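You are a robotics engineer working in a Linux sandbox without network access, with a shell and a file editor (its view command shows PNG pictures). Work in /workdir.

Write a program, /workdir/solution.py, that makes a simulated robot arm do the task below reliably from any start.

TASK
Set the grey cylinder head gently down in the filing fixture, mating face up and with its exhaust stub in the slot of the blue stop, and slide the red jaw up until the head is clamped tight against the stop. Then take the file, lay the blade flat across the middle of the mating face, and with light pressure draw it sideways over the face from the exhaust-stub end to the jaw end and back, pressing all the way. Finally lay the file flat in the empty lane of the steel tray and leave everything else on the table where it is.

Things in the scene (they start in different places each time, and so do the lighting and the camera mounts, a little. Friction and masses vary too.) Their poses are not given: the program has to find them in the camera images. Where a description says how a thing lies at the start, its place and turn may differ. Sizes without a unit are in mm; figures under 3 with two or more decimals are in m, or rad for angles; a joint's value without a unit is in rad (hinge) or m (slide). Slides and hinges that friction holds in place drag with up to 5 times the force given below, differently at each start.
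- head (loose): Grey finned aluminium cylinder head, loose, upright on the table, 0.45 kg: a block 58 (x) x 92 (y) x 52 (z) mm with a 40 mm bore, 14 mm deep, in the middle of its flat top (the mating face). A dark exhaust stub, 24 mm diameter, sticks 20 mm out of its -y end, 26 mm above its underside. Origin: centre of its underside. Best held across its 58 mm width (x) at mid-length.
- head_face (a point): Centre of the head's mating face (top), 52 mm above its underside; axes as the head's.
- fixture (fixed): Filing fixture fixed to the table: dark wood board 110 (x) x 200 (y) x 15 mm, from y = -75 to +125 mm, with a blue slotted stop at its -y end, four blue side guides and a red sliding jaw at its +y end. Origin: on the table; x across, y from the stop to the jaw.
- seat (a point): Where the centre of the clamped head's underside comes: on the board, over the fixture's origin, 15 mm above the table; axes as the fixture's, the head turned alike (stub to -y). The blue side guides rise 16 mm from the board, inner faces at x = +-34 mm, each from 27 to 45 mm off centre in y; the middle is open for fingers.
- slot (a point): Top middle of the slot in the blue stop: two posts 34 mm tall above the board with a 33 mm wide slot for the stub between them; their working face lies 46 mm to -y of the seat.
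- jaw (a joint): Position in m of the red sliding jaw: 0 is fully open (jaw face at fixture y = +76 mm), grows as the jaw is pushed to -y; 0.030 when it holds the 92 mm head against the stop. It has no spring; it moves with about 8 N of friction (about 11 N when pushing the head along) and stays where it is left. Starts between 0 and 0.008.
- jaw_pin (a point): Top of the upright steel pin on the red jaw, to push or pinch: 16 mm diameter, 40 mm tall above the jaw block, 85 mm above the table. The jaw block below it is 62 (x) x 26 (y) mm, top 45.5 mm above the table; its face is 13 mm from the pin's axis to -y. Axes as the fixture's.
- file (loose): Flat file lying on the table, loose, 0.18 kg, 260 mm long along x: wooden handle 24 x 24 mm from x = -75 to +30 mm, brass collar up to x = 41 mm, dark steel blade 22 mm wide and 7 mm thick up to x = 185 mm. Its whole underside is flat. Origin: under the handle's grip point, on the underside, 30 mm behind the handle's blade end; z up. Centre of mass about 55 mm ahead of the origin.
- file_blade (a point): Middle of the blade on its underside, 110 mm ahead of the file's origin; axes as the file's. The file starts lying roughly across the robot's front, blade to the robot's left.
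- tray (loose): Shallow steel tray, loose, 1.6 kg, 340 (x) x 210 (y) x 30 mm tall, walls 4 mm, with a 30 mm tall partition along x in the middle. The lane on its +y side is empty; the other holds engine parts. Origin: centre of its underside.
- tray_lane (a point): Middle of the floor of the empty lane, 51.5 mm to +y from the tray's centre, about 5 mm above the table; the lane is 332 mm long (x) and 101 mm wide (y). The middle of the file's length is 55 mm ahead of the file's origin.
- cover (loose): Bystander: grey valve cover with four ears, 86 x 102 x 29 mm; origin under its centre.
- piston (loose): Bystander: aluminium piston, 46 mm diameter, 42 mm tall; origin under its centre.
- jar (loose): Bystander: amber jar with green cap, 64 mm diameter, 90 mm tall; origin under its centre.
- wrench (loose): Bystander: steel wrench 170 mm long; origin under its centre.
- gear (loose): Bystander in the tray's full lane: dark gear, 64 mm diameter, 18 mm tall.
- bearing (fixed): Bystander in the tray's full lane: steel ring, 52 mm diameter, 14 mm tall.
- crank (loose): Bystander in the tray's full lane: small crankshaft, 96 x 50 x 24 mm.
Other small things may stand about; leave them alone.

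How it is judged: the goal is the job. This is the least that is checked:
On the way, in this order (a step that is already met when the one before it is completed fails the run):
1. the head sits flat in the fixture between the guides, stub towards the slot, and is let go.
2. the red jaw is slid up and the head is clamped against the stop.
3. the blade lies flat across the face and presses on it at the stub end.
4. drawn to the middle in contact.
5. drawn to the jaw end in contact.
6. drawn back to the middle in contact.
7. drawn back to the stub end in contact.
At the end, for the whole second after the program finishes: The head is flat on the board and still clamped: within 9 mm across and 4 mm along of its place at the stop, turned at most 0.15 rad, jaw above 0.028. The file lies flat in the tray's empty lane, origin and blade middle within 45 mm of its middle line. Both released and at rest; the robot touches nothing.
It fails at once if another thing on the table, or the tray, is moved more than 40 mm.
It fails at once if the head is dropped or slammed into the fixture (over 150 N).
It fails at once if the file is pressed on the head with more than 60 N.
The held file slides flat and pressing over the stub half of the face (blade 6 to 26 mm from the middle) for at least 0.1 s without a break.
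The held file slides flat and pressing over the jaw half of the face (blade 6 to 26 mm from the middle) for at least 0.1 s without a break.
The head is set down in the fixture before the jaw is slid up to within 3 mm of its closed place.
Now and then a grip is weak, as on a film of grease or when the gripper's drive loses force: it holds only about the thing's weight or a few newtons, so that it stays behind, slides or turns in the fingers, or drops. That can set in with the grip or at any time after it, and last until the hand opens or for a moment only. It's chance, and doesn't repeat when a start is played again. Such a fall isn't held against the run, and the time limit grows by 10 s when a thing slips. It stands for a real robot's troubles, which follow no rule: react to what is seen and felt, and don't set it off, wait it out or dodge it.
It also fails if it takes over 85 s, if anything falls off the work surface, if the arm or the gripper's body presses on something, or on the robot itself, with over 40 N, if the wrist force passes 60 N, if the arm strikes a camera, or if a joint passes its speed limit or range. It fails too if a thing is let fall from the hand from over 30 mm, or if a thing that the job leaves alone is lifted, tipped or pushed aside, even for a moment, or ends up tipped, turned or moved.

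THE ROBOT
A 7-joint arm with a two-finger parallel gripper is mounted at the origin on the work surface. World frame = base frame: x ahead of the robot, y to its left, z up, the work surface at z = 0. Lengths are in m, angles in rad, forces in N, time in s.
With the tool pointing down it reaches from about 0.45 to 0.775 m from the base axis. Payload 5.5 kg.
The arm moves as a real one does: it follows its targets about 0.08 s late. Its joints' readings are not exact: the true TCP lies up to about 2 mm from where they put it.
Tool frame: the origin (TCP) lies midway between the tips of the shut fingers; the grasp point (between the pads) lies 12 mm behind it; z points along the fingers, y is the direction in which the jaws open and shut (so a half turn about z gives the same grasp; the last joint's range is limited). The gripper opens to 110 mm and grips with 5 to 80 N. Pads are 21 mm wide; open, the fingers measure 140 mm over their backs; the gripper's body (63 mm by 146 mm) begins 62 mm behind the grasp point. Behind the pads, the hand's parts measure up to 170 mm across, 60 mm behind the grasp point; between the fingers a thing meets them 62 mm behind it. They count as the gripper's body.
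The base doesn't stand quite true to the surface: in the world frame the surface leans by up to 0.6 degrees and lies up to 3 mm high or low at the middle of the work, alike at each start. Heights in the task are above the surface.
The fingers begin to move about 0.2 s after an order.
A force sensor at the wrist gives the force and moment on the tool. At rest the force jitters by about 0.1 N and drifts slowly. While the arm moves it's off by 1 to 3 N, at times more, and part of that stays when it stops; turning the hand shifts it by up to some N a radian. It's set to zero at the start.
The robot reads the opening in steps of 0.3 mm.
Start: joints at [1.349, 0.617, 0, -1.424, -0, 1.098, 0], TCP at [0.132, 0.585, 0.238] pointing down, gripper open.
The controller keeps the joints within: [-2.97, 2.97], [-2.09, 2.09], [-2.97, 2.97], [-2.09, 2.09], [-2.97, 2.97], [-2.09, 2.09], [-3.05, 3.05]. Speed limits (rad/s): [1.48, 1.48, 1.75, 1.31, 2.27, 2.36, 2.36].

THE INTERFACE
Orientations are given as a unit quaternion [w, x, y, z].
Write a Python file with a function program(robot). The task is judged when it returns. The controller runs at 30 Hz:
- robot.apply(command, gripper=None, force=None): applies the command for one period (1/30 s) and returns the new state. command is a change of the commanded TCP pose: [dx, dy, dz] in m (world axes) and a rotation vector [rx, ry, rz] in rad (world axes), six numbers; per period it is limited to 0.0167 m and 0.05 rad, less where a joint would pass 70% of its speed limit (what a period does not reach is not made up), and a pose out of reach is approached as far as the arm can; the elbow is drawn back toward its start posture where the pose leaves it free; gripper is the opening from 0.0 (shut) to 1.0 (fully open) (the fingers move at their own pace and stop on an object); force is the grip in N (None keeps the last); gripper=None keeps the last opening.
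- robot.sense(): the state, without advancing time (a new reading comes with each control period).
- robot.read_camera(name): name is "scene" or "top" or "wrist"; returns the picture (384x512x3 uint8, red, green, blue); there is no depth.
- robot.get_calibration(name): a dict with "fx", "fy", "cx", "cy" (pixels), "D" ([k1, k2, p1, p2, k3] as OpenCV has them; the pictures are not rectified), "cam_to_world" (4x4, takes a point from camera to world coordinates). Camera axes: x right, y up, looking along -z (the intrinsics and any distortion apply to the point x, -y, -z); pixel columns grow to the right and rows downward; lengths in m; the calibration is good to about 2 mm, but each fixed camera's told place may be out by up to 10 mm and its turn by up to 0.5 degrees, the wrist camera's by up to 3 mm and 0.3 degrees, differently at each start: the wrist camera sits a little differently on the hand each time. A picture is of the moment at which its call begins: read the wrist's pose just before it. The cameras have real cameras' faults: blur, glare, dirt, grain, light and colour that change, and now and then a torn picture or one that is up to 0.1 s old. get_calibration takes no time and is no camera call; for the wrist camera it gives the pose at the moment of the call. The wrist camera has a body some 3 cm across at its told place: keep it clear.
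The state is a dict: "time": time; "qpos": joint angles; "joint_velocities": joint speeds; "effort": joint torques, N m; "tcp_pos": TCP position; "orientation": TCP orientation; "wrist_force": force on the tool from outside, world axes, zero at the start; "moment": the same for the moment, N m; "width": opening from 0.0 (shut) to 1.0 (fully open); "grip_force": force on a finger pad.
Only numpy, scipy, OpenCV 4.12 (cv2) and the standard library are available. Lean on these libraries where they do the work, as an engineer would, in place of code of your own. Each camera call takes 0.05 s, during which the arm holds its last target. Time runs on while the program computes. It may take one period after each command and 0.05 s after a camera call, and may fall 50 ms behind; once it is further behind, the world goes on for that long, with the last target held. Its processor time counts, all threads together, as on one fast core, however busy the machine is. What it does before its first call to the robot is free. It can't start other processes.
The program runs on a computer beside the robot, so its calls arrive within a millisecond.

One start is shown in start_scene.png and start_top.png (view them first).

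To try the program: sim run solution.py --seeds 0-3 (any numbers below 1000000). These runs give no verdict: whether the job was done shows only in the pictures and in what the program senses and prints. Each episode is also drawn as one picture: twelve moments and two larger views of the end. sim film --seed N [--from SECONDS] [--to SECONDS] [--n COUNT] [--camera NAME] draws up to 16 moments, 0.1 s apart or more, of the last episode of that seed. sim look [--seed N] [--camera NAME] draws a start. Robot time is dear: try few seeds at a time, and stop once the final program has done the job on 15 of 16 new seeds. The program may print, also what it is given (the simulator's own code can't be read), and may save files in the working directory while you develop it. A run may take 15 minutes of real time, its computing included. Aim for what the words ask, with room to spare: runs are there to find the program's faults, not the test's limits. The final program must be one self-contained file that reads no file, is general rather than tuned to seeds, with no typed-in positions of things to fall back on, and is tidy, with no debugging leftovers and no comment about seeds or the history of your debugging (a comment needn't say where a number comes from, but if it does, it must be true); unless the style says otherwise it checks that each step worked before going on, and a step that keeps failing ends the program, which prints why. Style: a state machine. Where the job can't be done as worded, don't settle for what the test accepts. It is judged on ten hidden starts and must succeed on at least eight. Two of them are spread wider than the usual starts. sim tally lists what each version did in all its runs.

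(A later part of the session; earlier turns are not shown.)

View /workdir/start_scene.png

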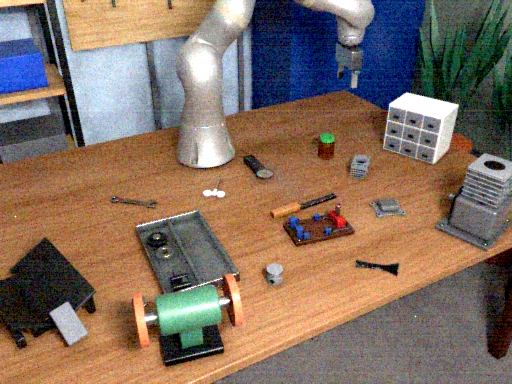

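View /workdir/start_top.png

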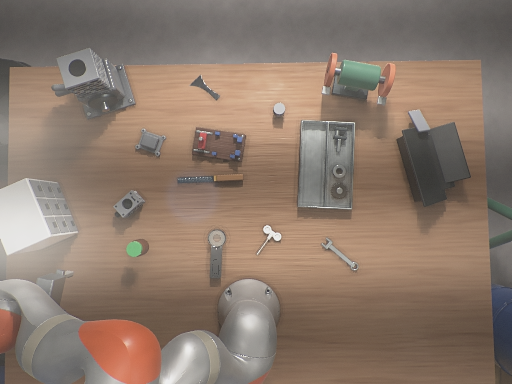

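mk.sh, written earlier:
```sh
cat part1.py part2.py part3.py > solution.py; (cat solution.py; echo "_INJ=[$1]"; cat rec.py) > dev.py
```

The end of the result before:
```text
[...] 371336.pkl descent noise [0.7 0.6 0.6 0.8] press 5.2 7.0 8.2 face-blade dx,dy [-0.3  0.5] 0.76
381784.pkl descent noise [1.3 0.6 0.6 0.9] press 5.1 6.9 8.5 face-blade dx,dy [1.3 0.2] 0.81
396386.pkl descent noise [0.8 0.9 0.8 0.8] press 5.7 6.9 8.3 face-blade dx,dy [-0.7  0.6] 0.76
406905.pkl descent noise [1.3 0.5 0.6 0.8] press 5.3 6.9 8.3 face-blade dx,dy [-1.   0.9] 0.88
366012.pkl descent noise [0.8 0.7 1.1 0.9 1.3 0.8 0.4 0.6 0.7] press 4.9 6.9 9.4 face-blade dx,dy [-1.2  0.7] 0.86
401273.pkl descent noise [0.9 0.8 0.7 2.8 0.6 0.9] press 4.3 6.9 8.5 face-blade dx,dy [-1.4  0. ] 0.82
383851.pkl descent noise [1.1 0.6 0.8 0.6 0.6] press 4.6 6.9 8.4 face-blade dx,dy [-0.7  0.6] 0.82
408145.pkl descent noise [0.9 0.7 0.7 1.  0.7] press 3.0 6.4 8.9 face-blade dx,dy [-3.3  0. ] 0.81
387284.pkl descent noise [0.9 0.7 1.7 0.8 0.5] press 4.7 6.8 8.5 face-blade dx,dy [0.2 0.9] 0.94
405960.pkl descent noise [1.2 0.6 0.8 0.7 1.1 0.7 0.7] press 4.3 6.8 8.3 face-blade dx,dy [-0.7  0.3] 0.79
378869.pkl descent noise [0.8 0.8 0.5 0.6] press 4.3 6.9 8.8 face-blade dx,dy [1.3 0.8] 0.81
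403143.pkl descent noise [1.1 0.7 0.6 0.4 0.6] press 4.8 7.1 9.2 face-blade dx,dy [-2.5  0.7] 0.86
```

```bash
cd /workdir; sh mk.sh "('seat_head',1.6,3,.3),('stow_file',2.6,1,.3)"; sim run dev.py --seeds 7; python3 show.py $(ls -t d/r_* | head -1)
```

View /workdir/m.png

```text
seed 7: ran (19.97 s, 1.39 s of it while the program computed)
  peaks (forces smoothed over 0.04 s; joint_speed as a share of its limit): {'wrist_N': 8.01, 'joint_speed': 0.58}
  printed:
    d/r_1799219603_366012.pkl
    INJECT 11.34 3 0.3
    12.0 s, seat_head: the head slipped out of the hand
    13.7 s, search_head: no upright head is seen around here
    17.8 s, survey: no head to be seen from above
    17.8 s, survey: no head to be seen from above
    17.8 s, survey: no head to be seen from above
    17.8 s, survey: no head to be seen from above
    Giving up: survey keeps failing.
    survey@0.0 [0.90] [0.71] [0.81] [0.92] [0.99] measure_fixture@0.0 [0.73] find_head@4.7 [0.87] pick_head@6.6 seat_head@9.7 search_head@12.0 [0.41] survey@13.7 [0.53] survey@17.8 [0.53] survey@17.8 [0.53] survey@17.8 [0.53]
    head:0.96 fixt:0.94 file:0.95 tray:1.00 fixt:0.70 head:0.87 face:0.86 head:0.81 face:0.74 head:0.19 face:0.28 head:0.20 face:0.22
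seed 7 drawn, picture: /workdir/pics/film_22_7.png
1 run
```

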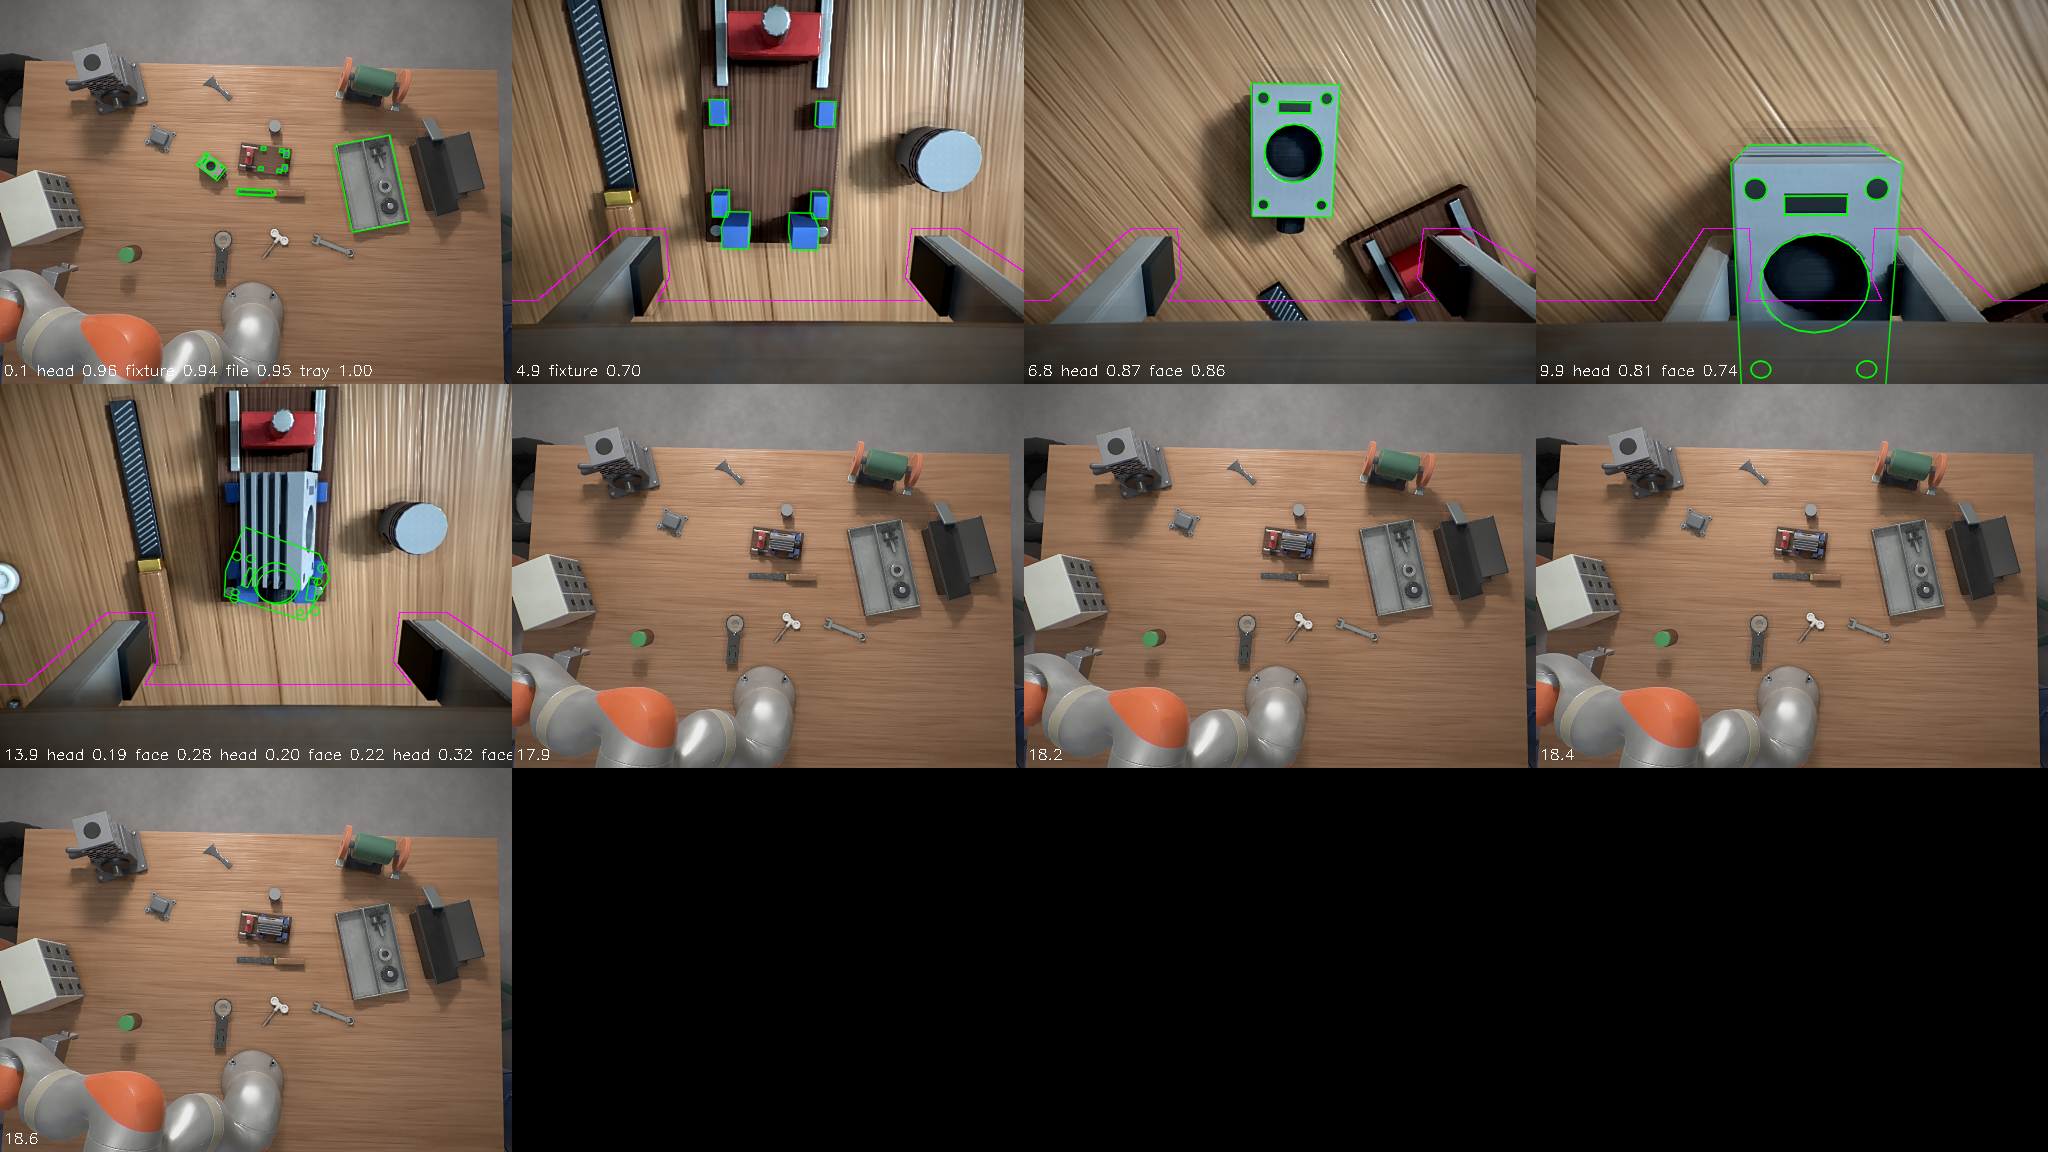

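```bash
cd /workdir; sh mk.sh; sim run solution.py --seeds 1000-1007
```

```text
seed 1000: ran (62.26 s, 1.18 s of it while the program computed)
  peaks (forces smoothed over 0.04 s; joint_speed as a share of its limit): {'wrist_N': 30.54, 'joint_speed': 0.53}
  printed:
    11.2 s, pick_head: the head came loose as it was lifted
    Job done.
seed 1001: ran (54.77 s, 0.92 s of it while the program computed)
  peaks (forces smoothed over 0.04 s; joint_speed as a share of its limit): {'wrist_N': 30.87, 'joint_speed': 0.55}
  printed:
    Job done.
seed 1002: ran (54.11 s, 0.99 s of it while the program computed)
  peaks (forces smoothed over 0.04 s; joint_speed as a share of its limit): {'wrist_N': 29.46, 'joint_speed': 0.63}
  printed:
    Job done.
seed 1003: ran (52.63 s, 0.91 s of it while the program computed)
  peaks (forces smoothed over 0.04 s; joint_speed as a share of its limit): {'wrist_N': 31.72, 'joint_speed': 0.54}
  printed:
    Job done.
seed 1004: ran (55.52 s, 0.97 s of it while the program computed)
  peaks (forces smoothed over 0.04 s; joint_speed as a share of its limit): {'wrist_N': 29.83, 'joint_speed': 0.55}
  printed:
    Job done.
seed 1005: ran (56.0 s, 1.02 s of it while the program computed)
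  peaks (forces smoothed over 0.04 s; joint_speed as a share of its limit): {'wrist_N': 29.65, 'joint_speed': 0.57}
  printed:
    Job done.
seed 1006: ran (52.33 s, 0.98 s of it while the program computed)
  peaks (forces smoothed over 0.04 s; joint_speed as a share of its limit): {'wrist_N': 30.52, 'joint_speed': 0.57}
  printed:
    Job done.
seed 1007: ran (55.13 s, 0.92 s of it while the program computed)
  peaks (forces smoothed over 0.04 s; joint_speed as a share of its limit): {'wrist_N': 30.9, 'joint_speed': 0.55}
  printed:
    Job done.
seed 1000 drawn, picture: /workdir/pics/film_30_1000.png
seed 1001 drawn, picture: /workdir/pics/film_30_1001.png
seed 1002 drawn, picture: /workdir/pics/film_30_1002.png
seed 1003 drawn, picture: /workdir/pics/film_30_1003.png
seed 1004 drawn, picture: /workdir/pics/film_30_1004.png
seed 1005 drawn, picture: /workdir/pics/film_30_1005.png
seed 1006 drawn, picture: /workdir/pics/film_30_1006.png
seed 1007 drawn, picture: /workdir/pics/film_30_1007.png
8 run
```

```bash
cd /workdir; sim run solution.py --seeds 1008-1015 | grep -v drawn; python3 -c "
import cv2,glob,numpy as np
for n,a in (('m.png',1000),('m2.png',1008)):
    im=[cv2.resize(cv2.imread(glob.glob(f'pics/film_*_{s}.png')[0])[675:],(1000,375)) for s in range(a,a+8)]
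    cv2.imwrite(n,np.vstack([np.hstack(im[i:i+2]) for i in range(0,8,2)]))"
```

View /workdir/m.png

View /workdir/m2.png

```text
seed 1008: ran (50.48 s, 0.93 s of it while the program computed)
  peaks (forces smoothed over 0.04 s; joint_speed as a share of its limit): {'wrist_N': 29.22, 'joint_speed': 0.62}
  printed:
    Job done.
seed 1009: ran (52.42 s, 0.93 s of it while the program computed)
  peaks (forces smoothed over 0.04 s; joint_speed as a share of its limit): {'wrist_N': 28.65, 'joint_speed': 0.57}
  printed:
    Job done.
seed 1010: ran (59.08 s, 1.08 s of it while the program computed)
  peaks (forces smoothed over 0.04 s; joint_speed as a share of its limit): {'wrist_N': 30.79, 'joint_speed': 0.65}
  printed:
    9.9 s, pick_head: the head came loose as it was lifted
    Job done.
seed 1011: ran (65.85 s, 1.27 s of it while the program computed)
  peaks (forces smoothed over 0.04 s; joint_speed as a share of its limit): {'wrist_N': 28.95, 'joint_speed': 0.59}
  printed:
    33.5 s, draw_file: the file is loose in the fingers
    42.1 s, pick_file: the file came loose as it was lifted
    Job done.
seed 1012: ran (54.77 s, 0.95 s of it while the program computed)
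  peaks (forces smoothed over 0.04 s; joint_speed as a share of its limit): {'wrist_N': 29.35, 'joint_speed': 0.58}
  printed:
    Job done.
seed 1013: ran (73.04 s, 1.19 s of it while the program computed)
  peaks (forces smoothed over 0.04 s; joint_speed as a share of its limit): {'wrist_N': 30.81, 'joint_speed': 0.53}
  printed:
    12.1 s, pick_head: the head came loose as it was lifted
    45.2 s, pick_file: the file came loose as it was lifted
    Job done.
seed 1014: ran (66.51 s, 1.14 s of it while the program computed)
  peaks (forces smoothed over 0.04 s; joint_speed as a share of its limit): {'wrist_N': 31.46, 'joint_speed': 0.6}
  printed:
    42.2 s, draw_file: the blade did not keep pressing
    Job done.
seed 1015: ran (47.98 s, 0.97 s of it while the program computed)
  peaks (forces smoothed over 0.04 s; joint_speed as a share of its limit): {'wrist_N': 31.06, 'joint_speed': 0.57}
  printed:
    Job done.
8 run
```

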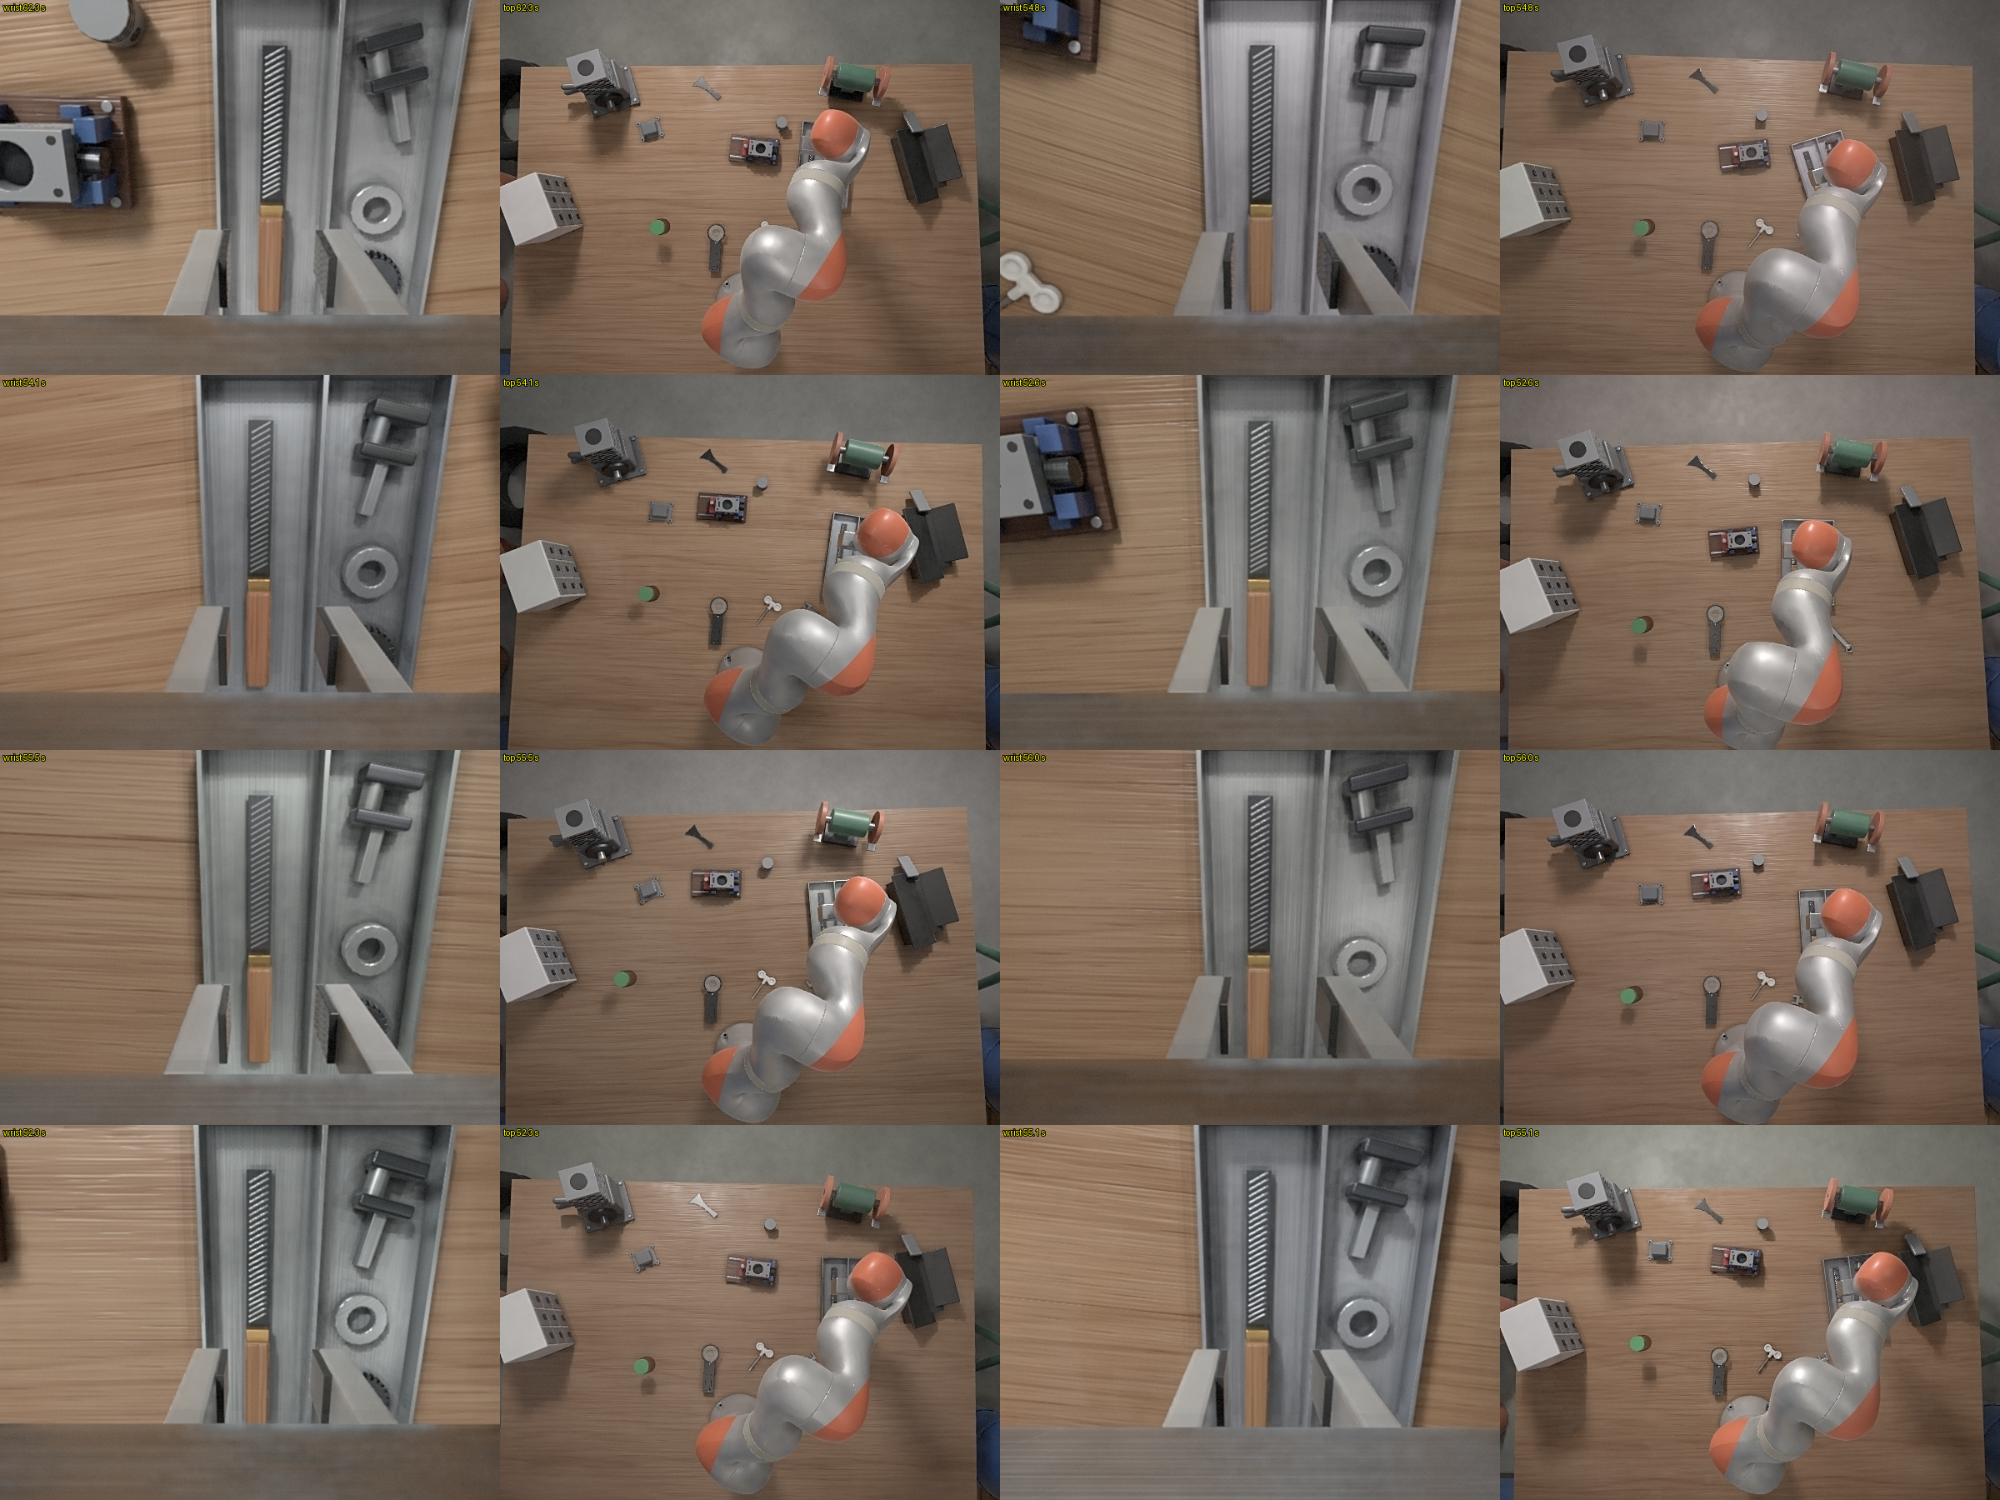

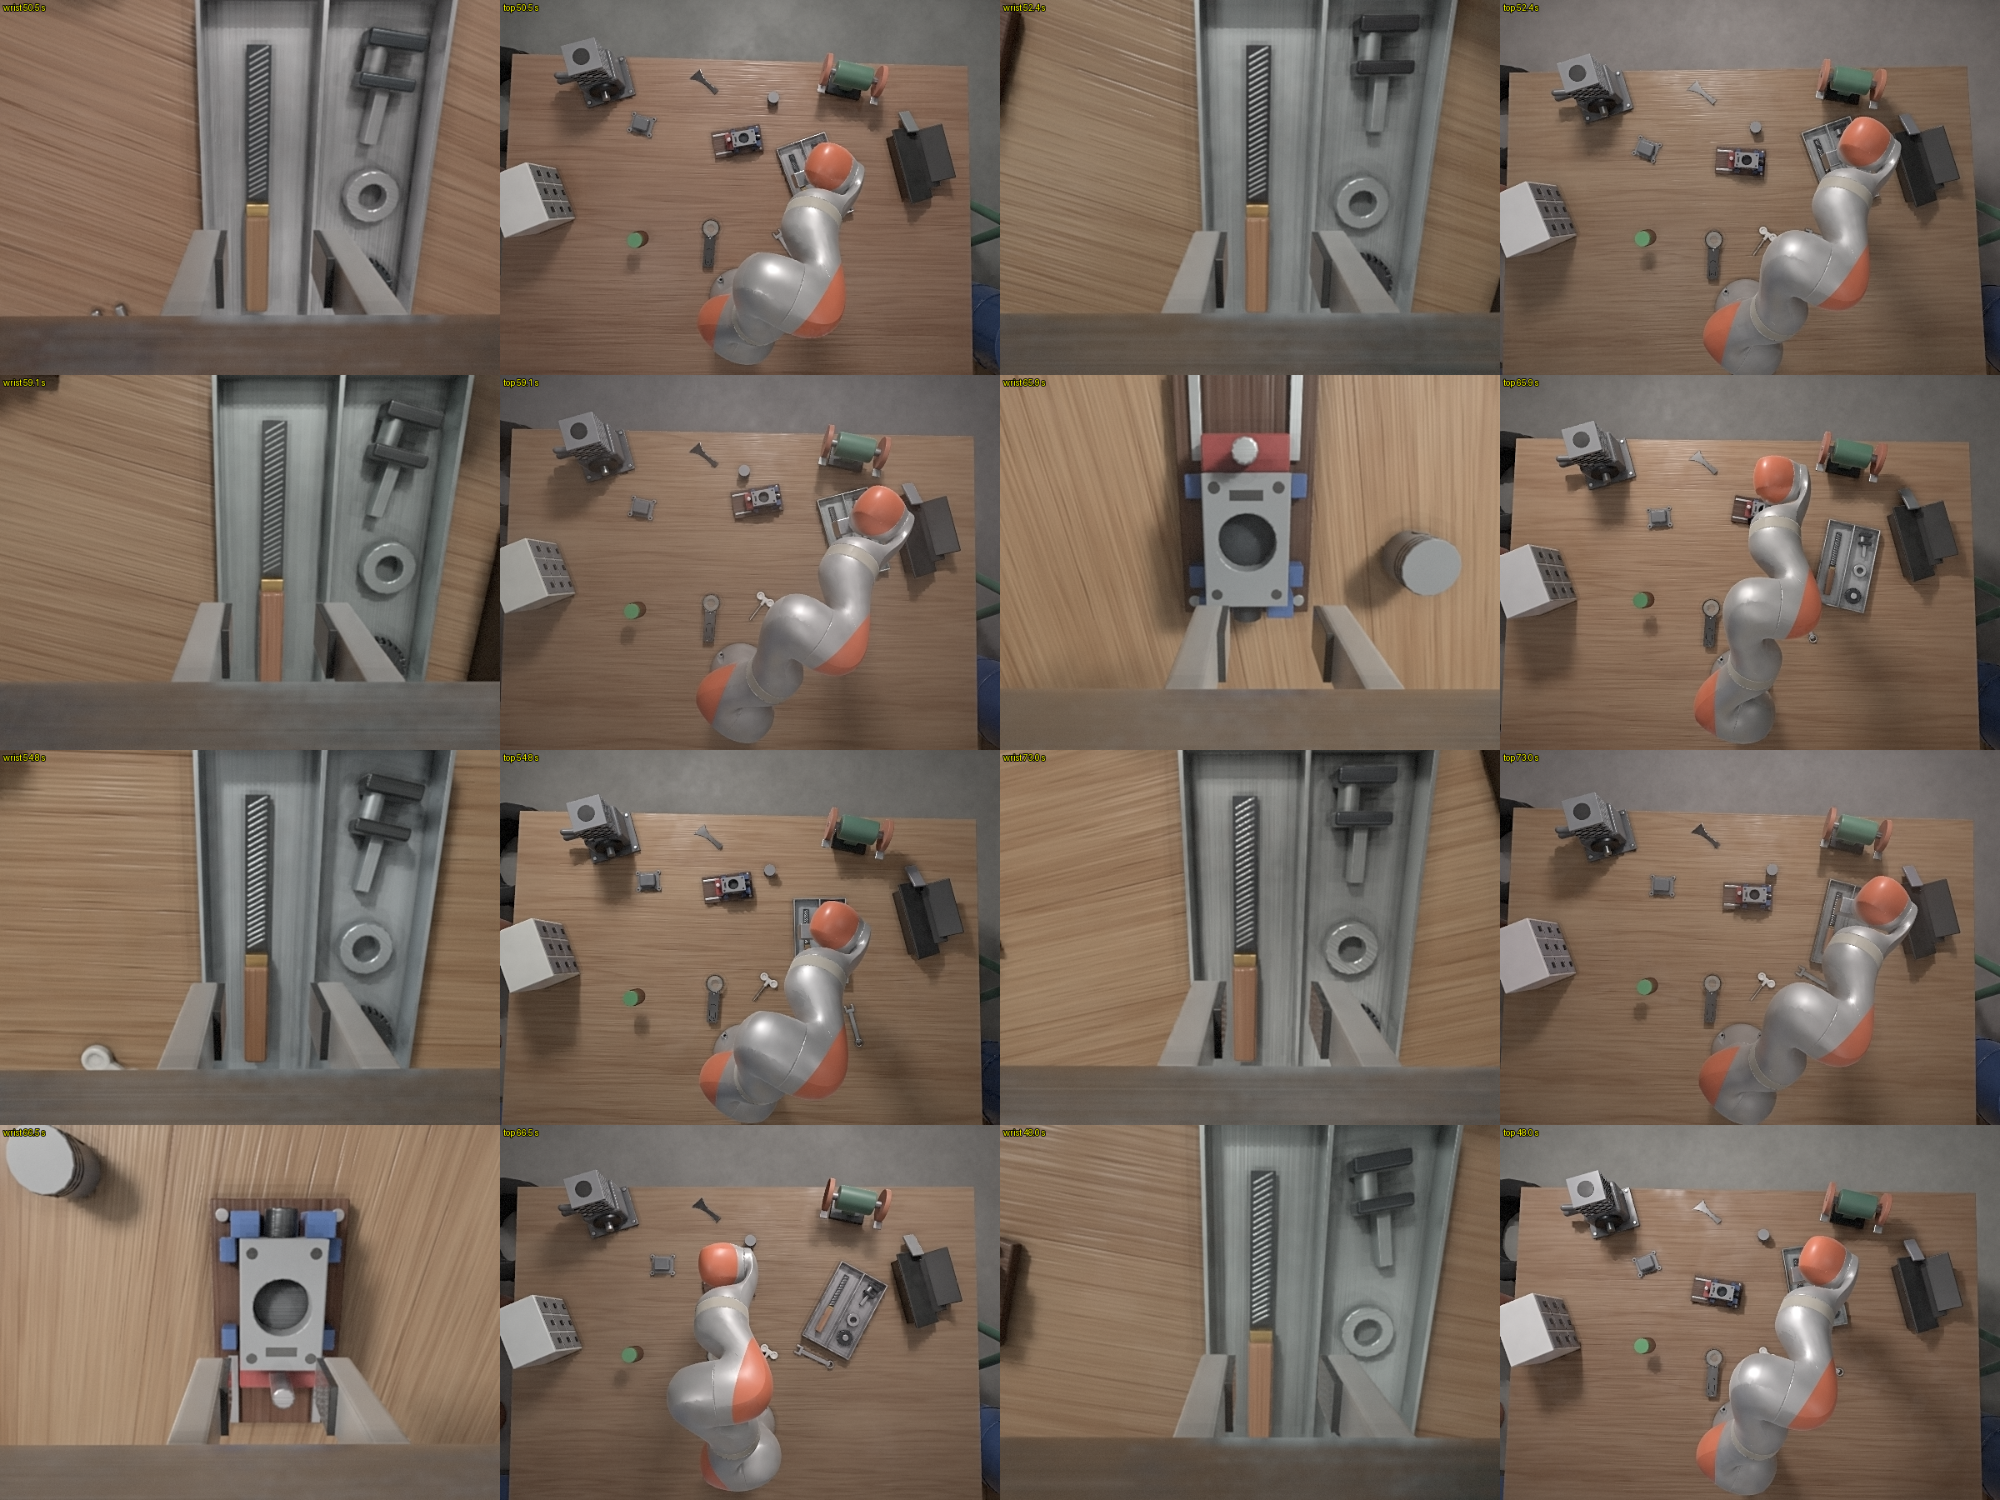

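```bash
cd /workdir; a=$(sim film --seed 1011 --from 29.5 --to 45 --n 16 --camera wrist | sed 's/picture: //'); cp $a m.png; b=$(sim film --seed 1014 --from 40 --to 50 --n 12 --camera wrist| sed 's/picture: //'); cp $b m2.png; sim tally; wc -l solution.py; grep -n -i "seed\|debug\|open(" solution.py
```

View /workdir/m.png

View /workdir/m2.png

```text
versions 1-5: 9 runs
version 6, dev.py: 1 runs, on seeds 7; peak wrist force 8 N, highest fall 4 mm, largest shift of a thing to be left alone 0 mm
version 7, dev.py: 1 runs, on seeds 7; peak wrist force 68 N, highest fall 24 mm, largest shift of a thing to be left alone 0 mm
version 8, dev.py: 1 runs, on seeds 7; peak wrist force 32 N, highest fall 24 mm, largest shift of a thing to be left alone 0 mm
version 9, dev.py: 1 runs, on seeds 8; peak wrist force 32 N, highest fall 0 mm, largest shift of a thing to be left alone 0 mm
version 10, dev.py: 1 runs, on seeds 9; peak wrist force 32 N, highest fall 129 mm, largest shift of a thing to be left alone 0 mm
version 11, dev.py: 1 runs, on seeds 10; peak wrist force 32 N, highest fall 17 mm, largest shift of a thing to be left alone 0 mm
version 12, dev.py: 1 runs, on seeds 11; peak wrist force 51 N, highest fall 14 mm, largest shift of a thing to be left alone 21 mm
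version 13, dev.py: 1 runs, on seeds 12; peak wrist force 32 N, highest fall 1 mm, largest shift of a thing to be left alone 0 mm
version 14, dev.py: 1 runs, on seeds 13; peak wrist force 31 N, highest fall 2 mm, largest shift of a thing to be left alone 0 mm
version 15, dev.py: 3 runs, on seeds 99,121-122; peak wrist force 40 N, highest fall 0 mm, largest shift of a thing to be left alone 0 mm
version 16, dev.py: 1 runs, on seeds 7; peak wrist force 8 N, highest fall 10 mm, largest shift of a thing to be left alone 0 mm
version 17, solution.py as it stands: 16 runs, on seeds 1000-1015; peak wrist force 32 N, highest fall 1 mm, largest shift of a thing to be left alone 0 mm
1082 solution.py
```

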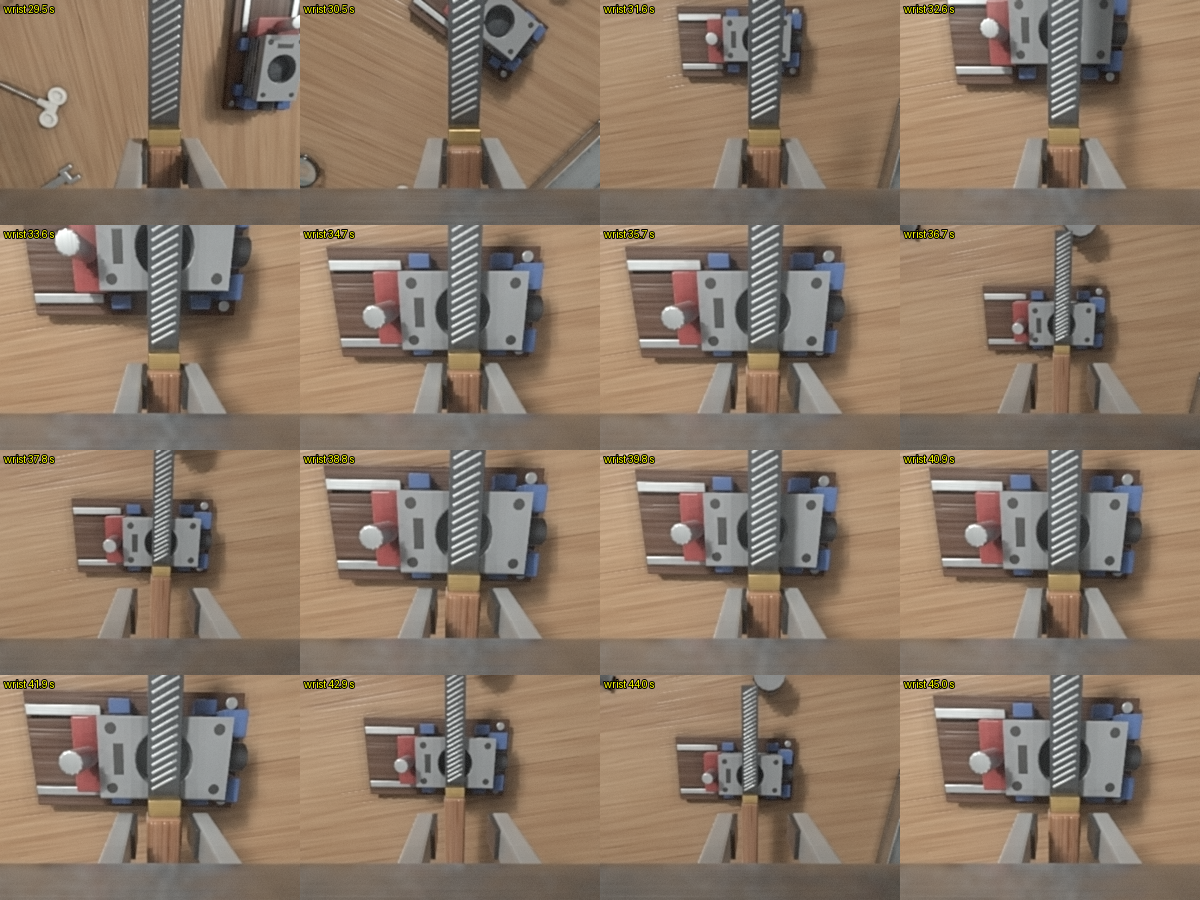

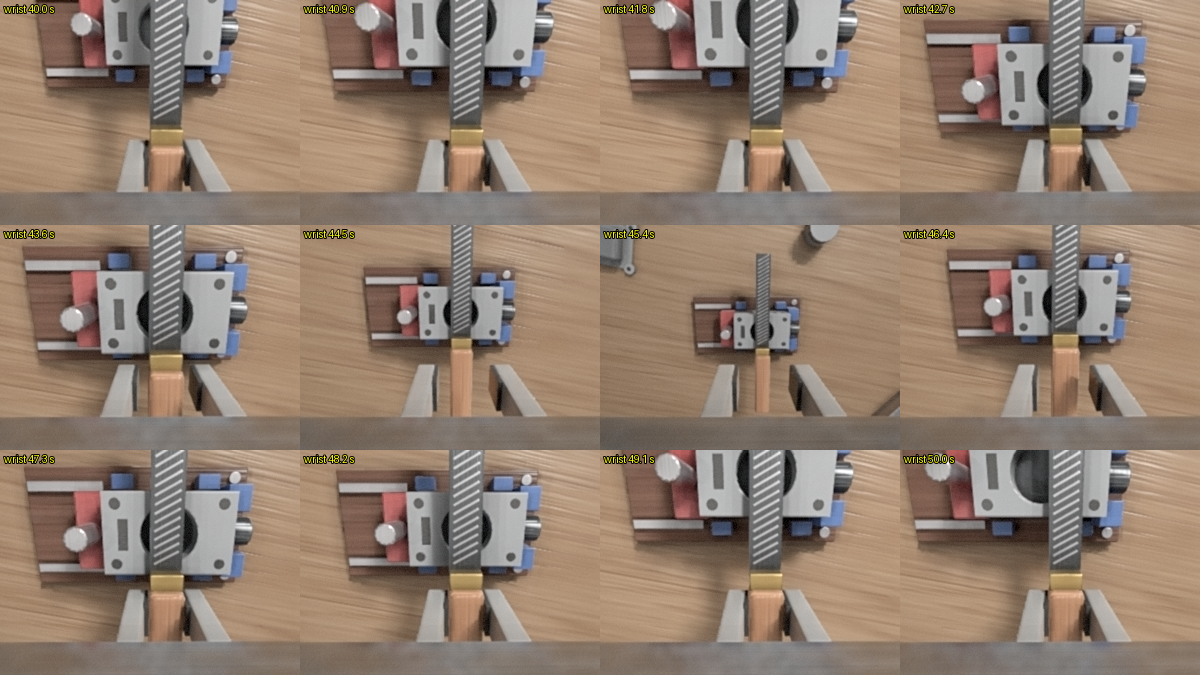

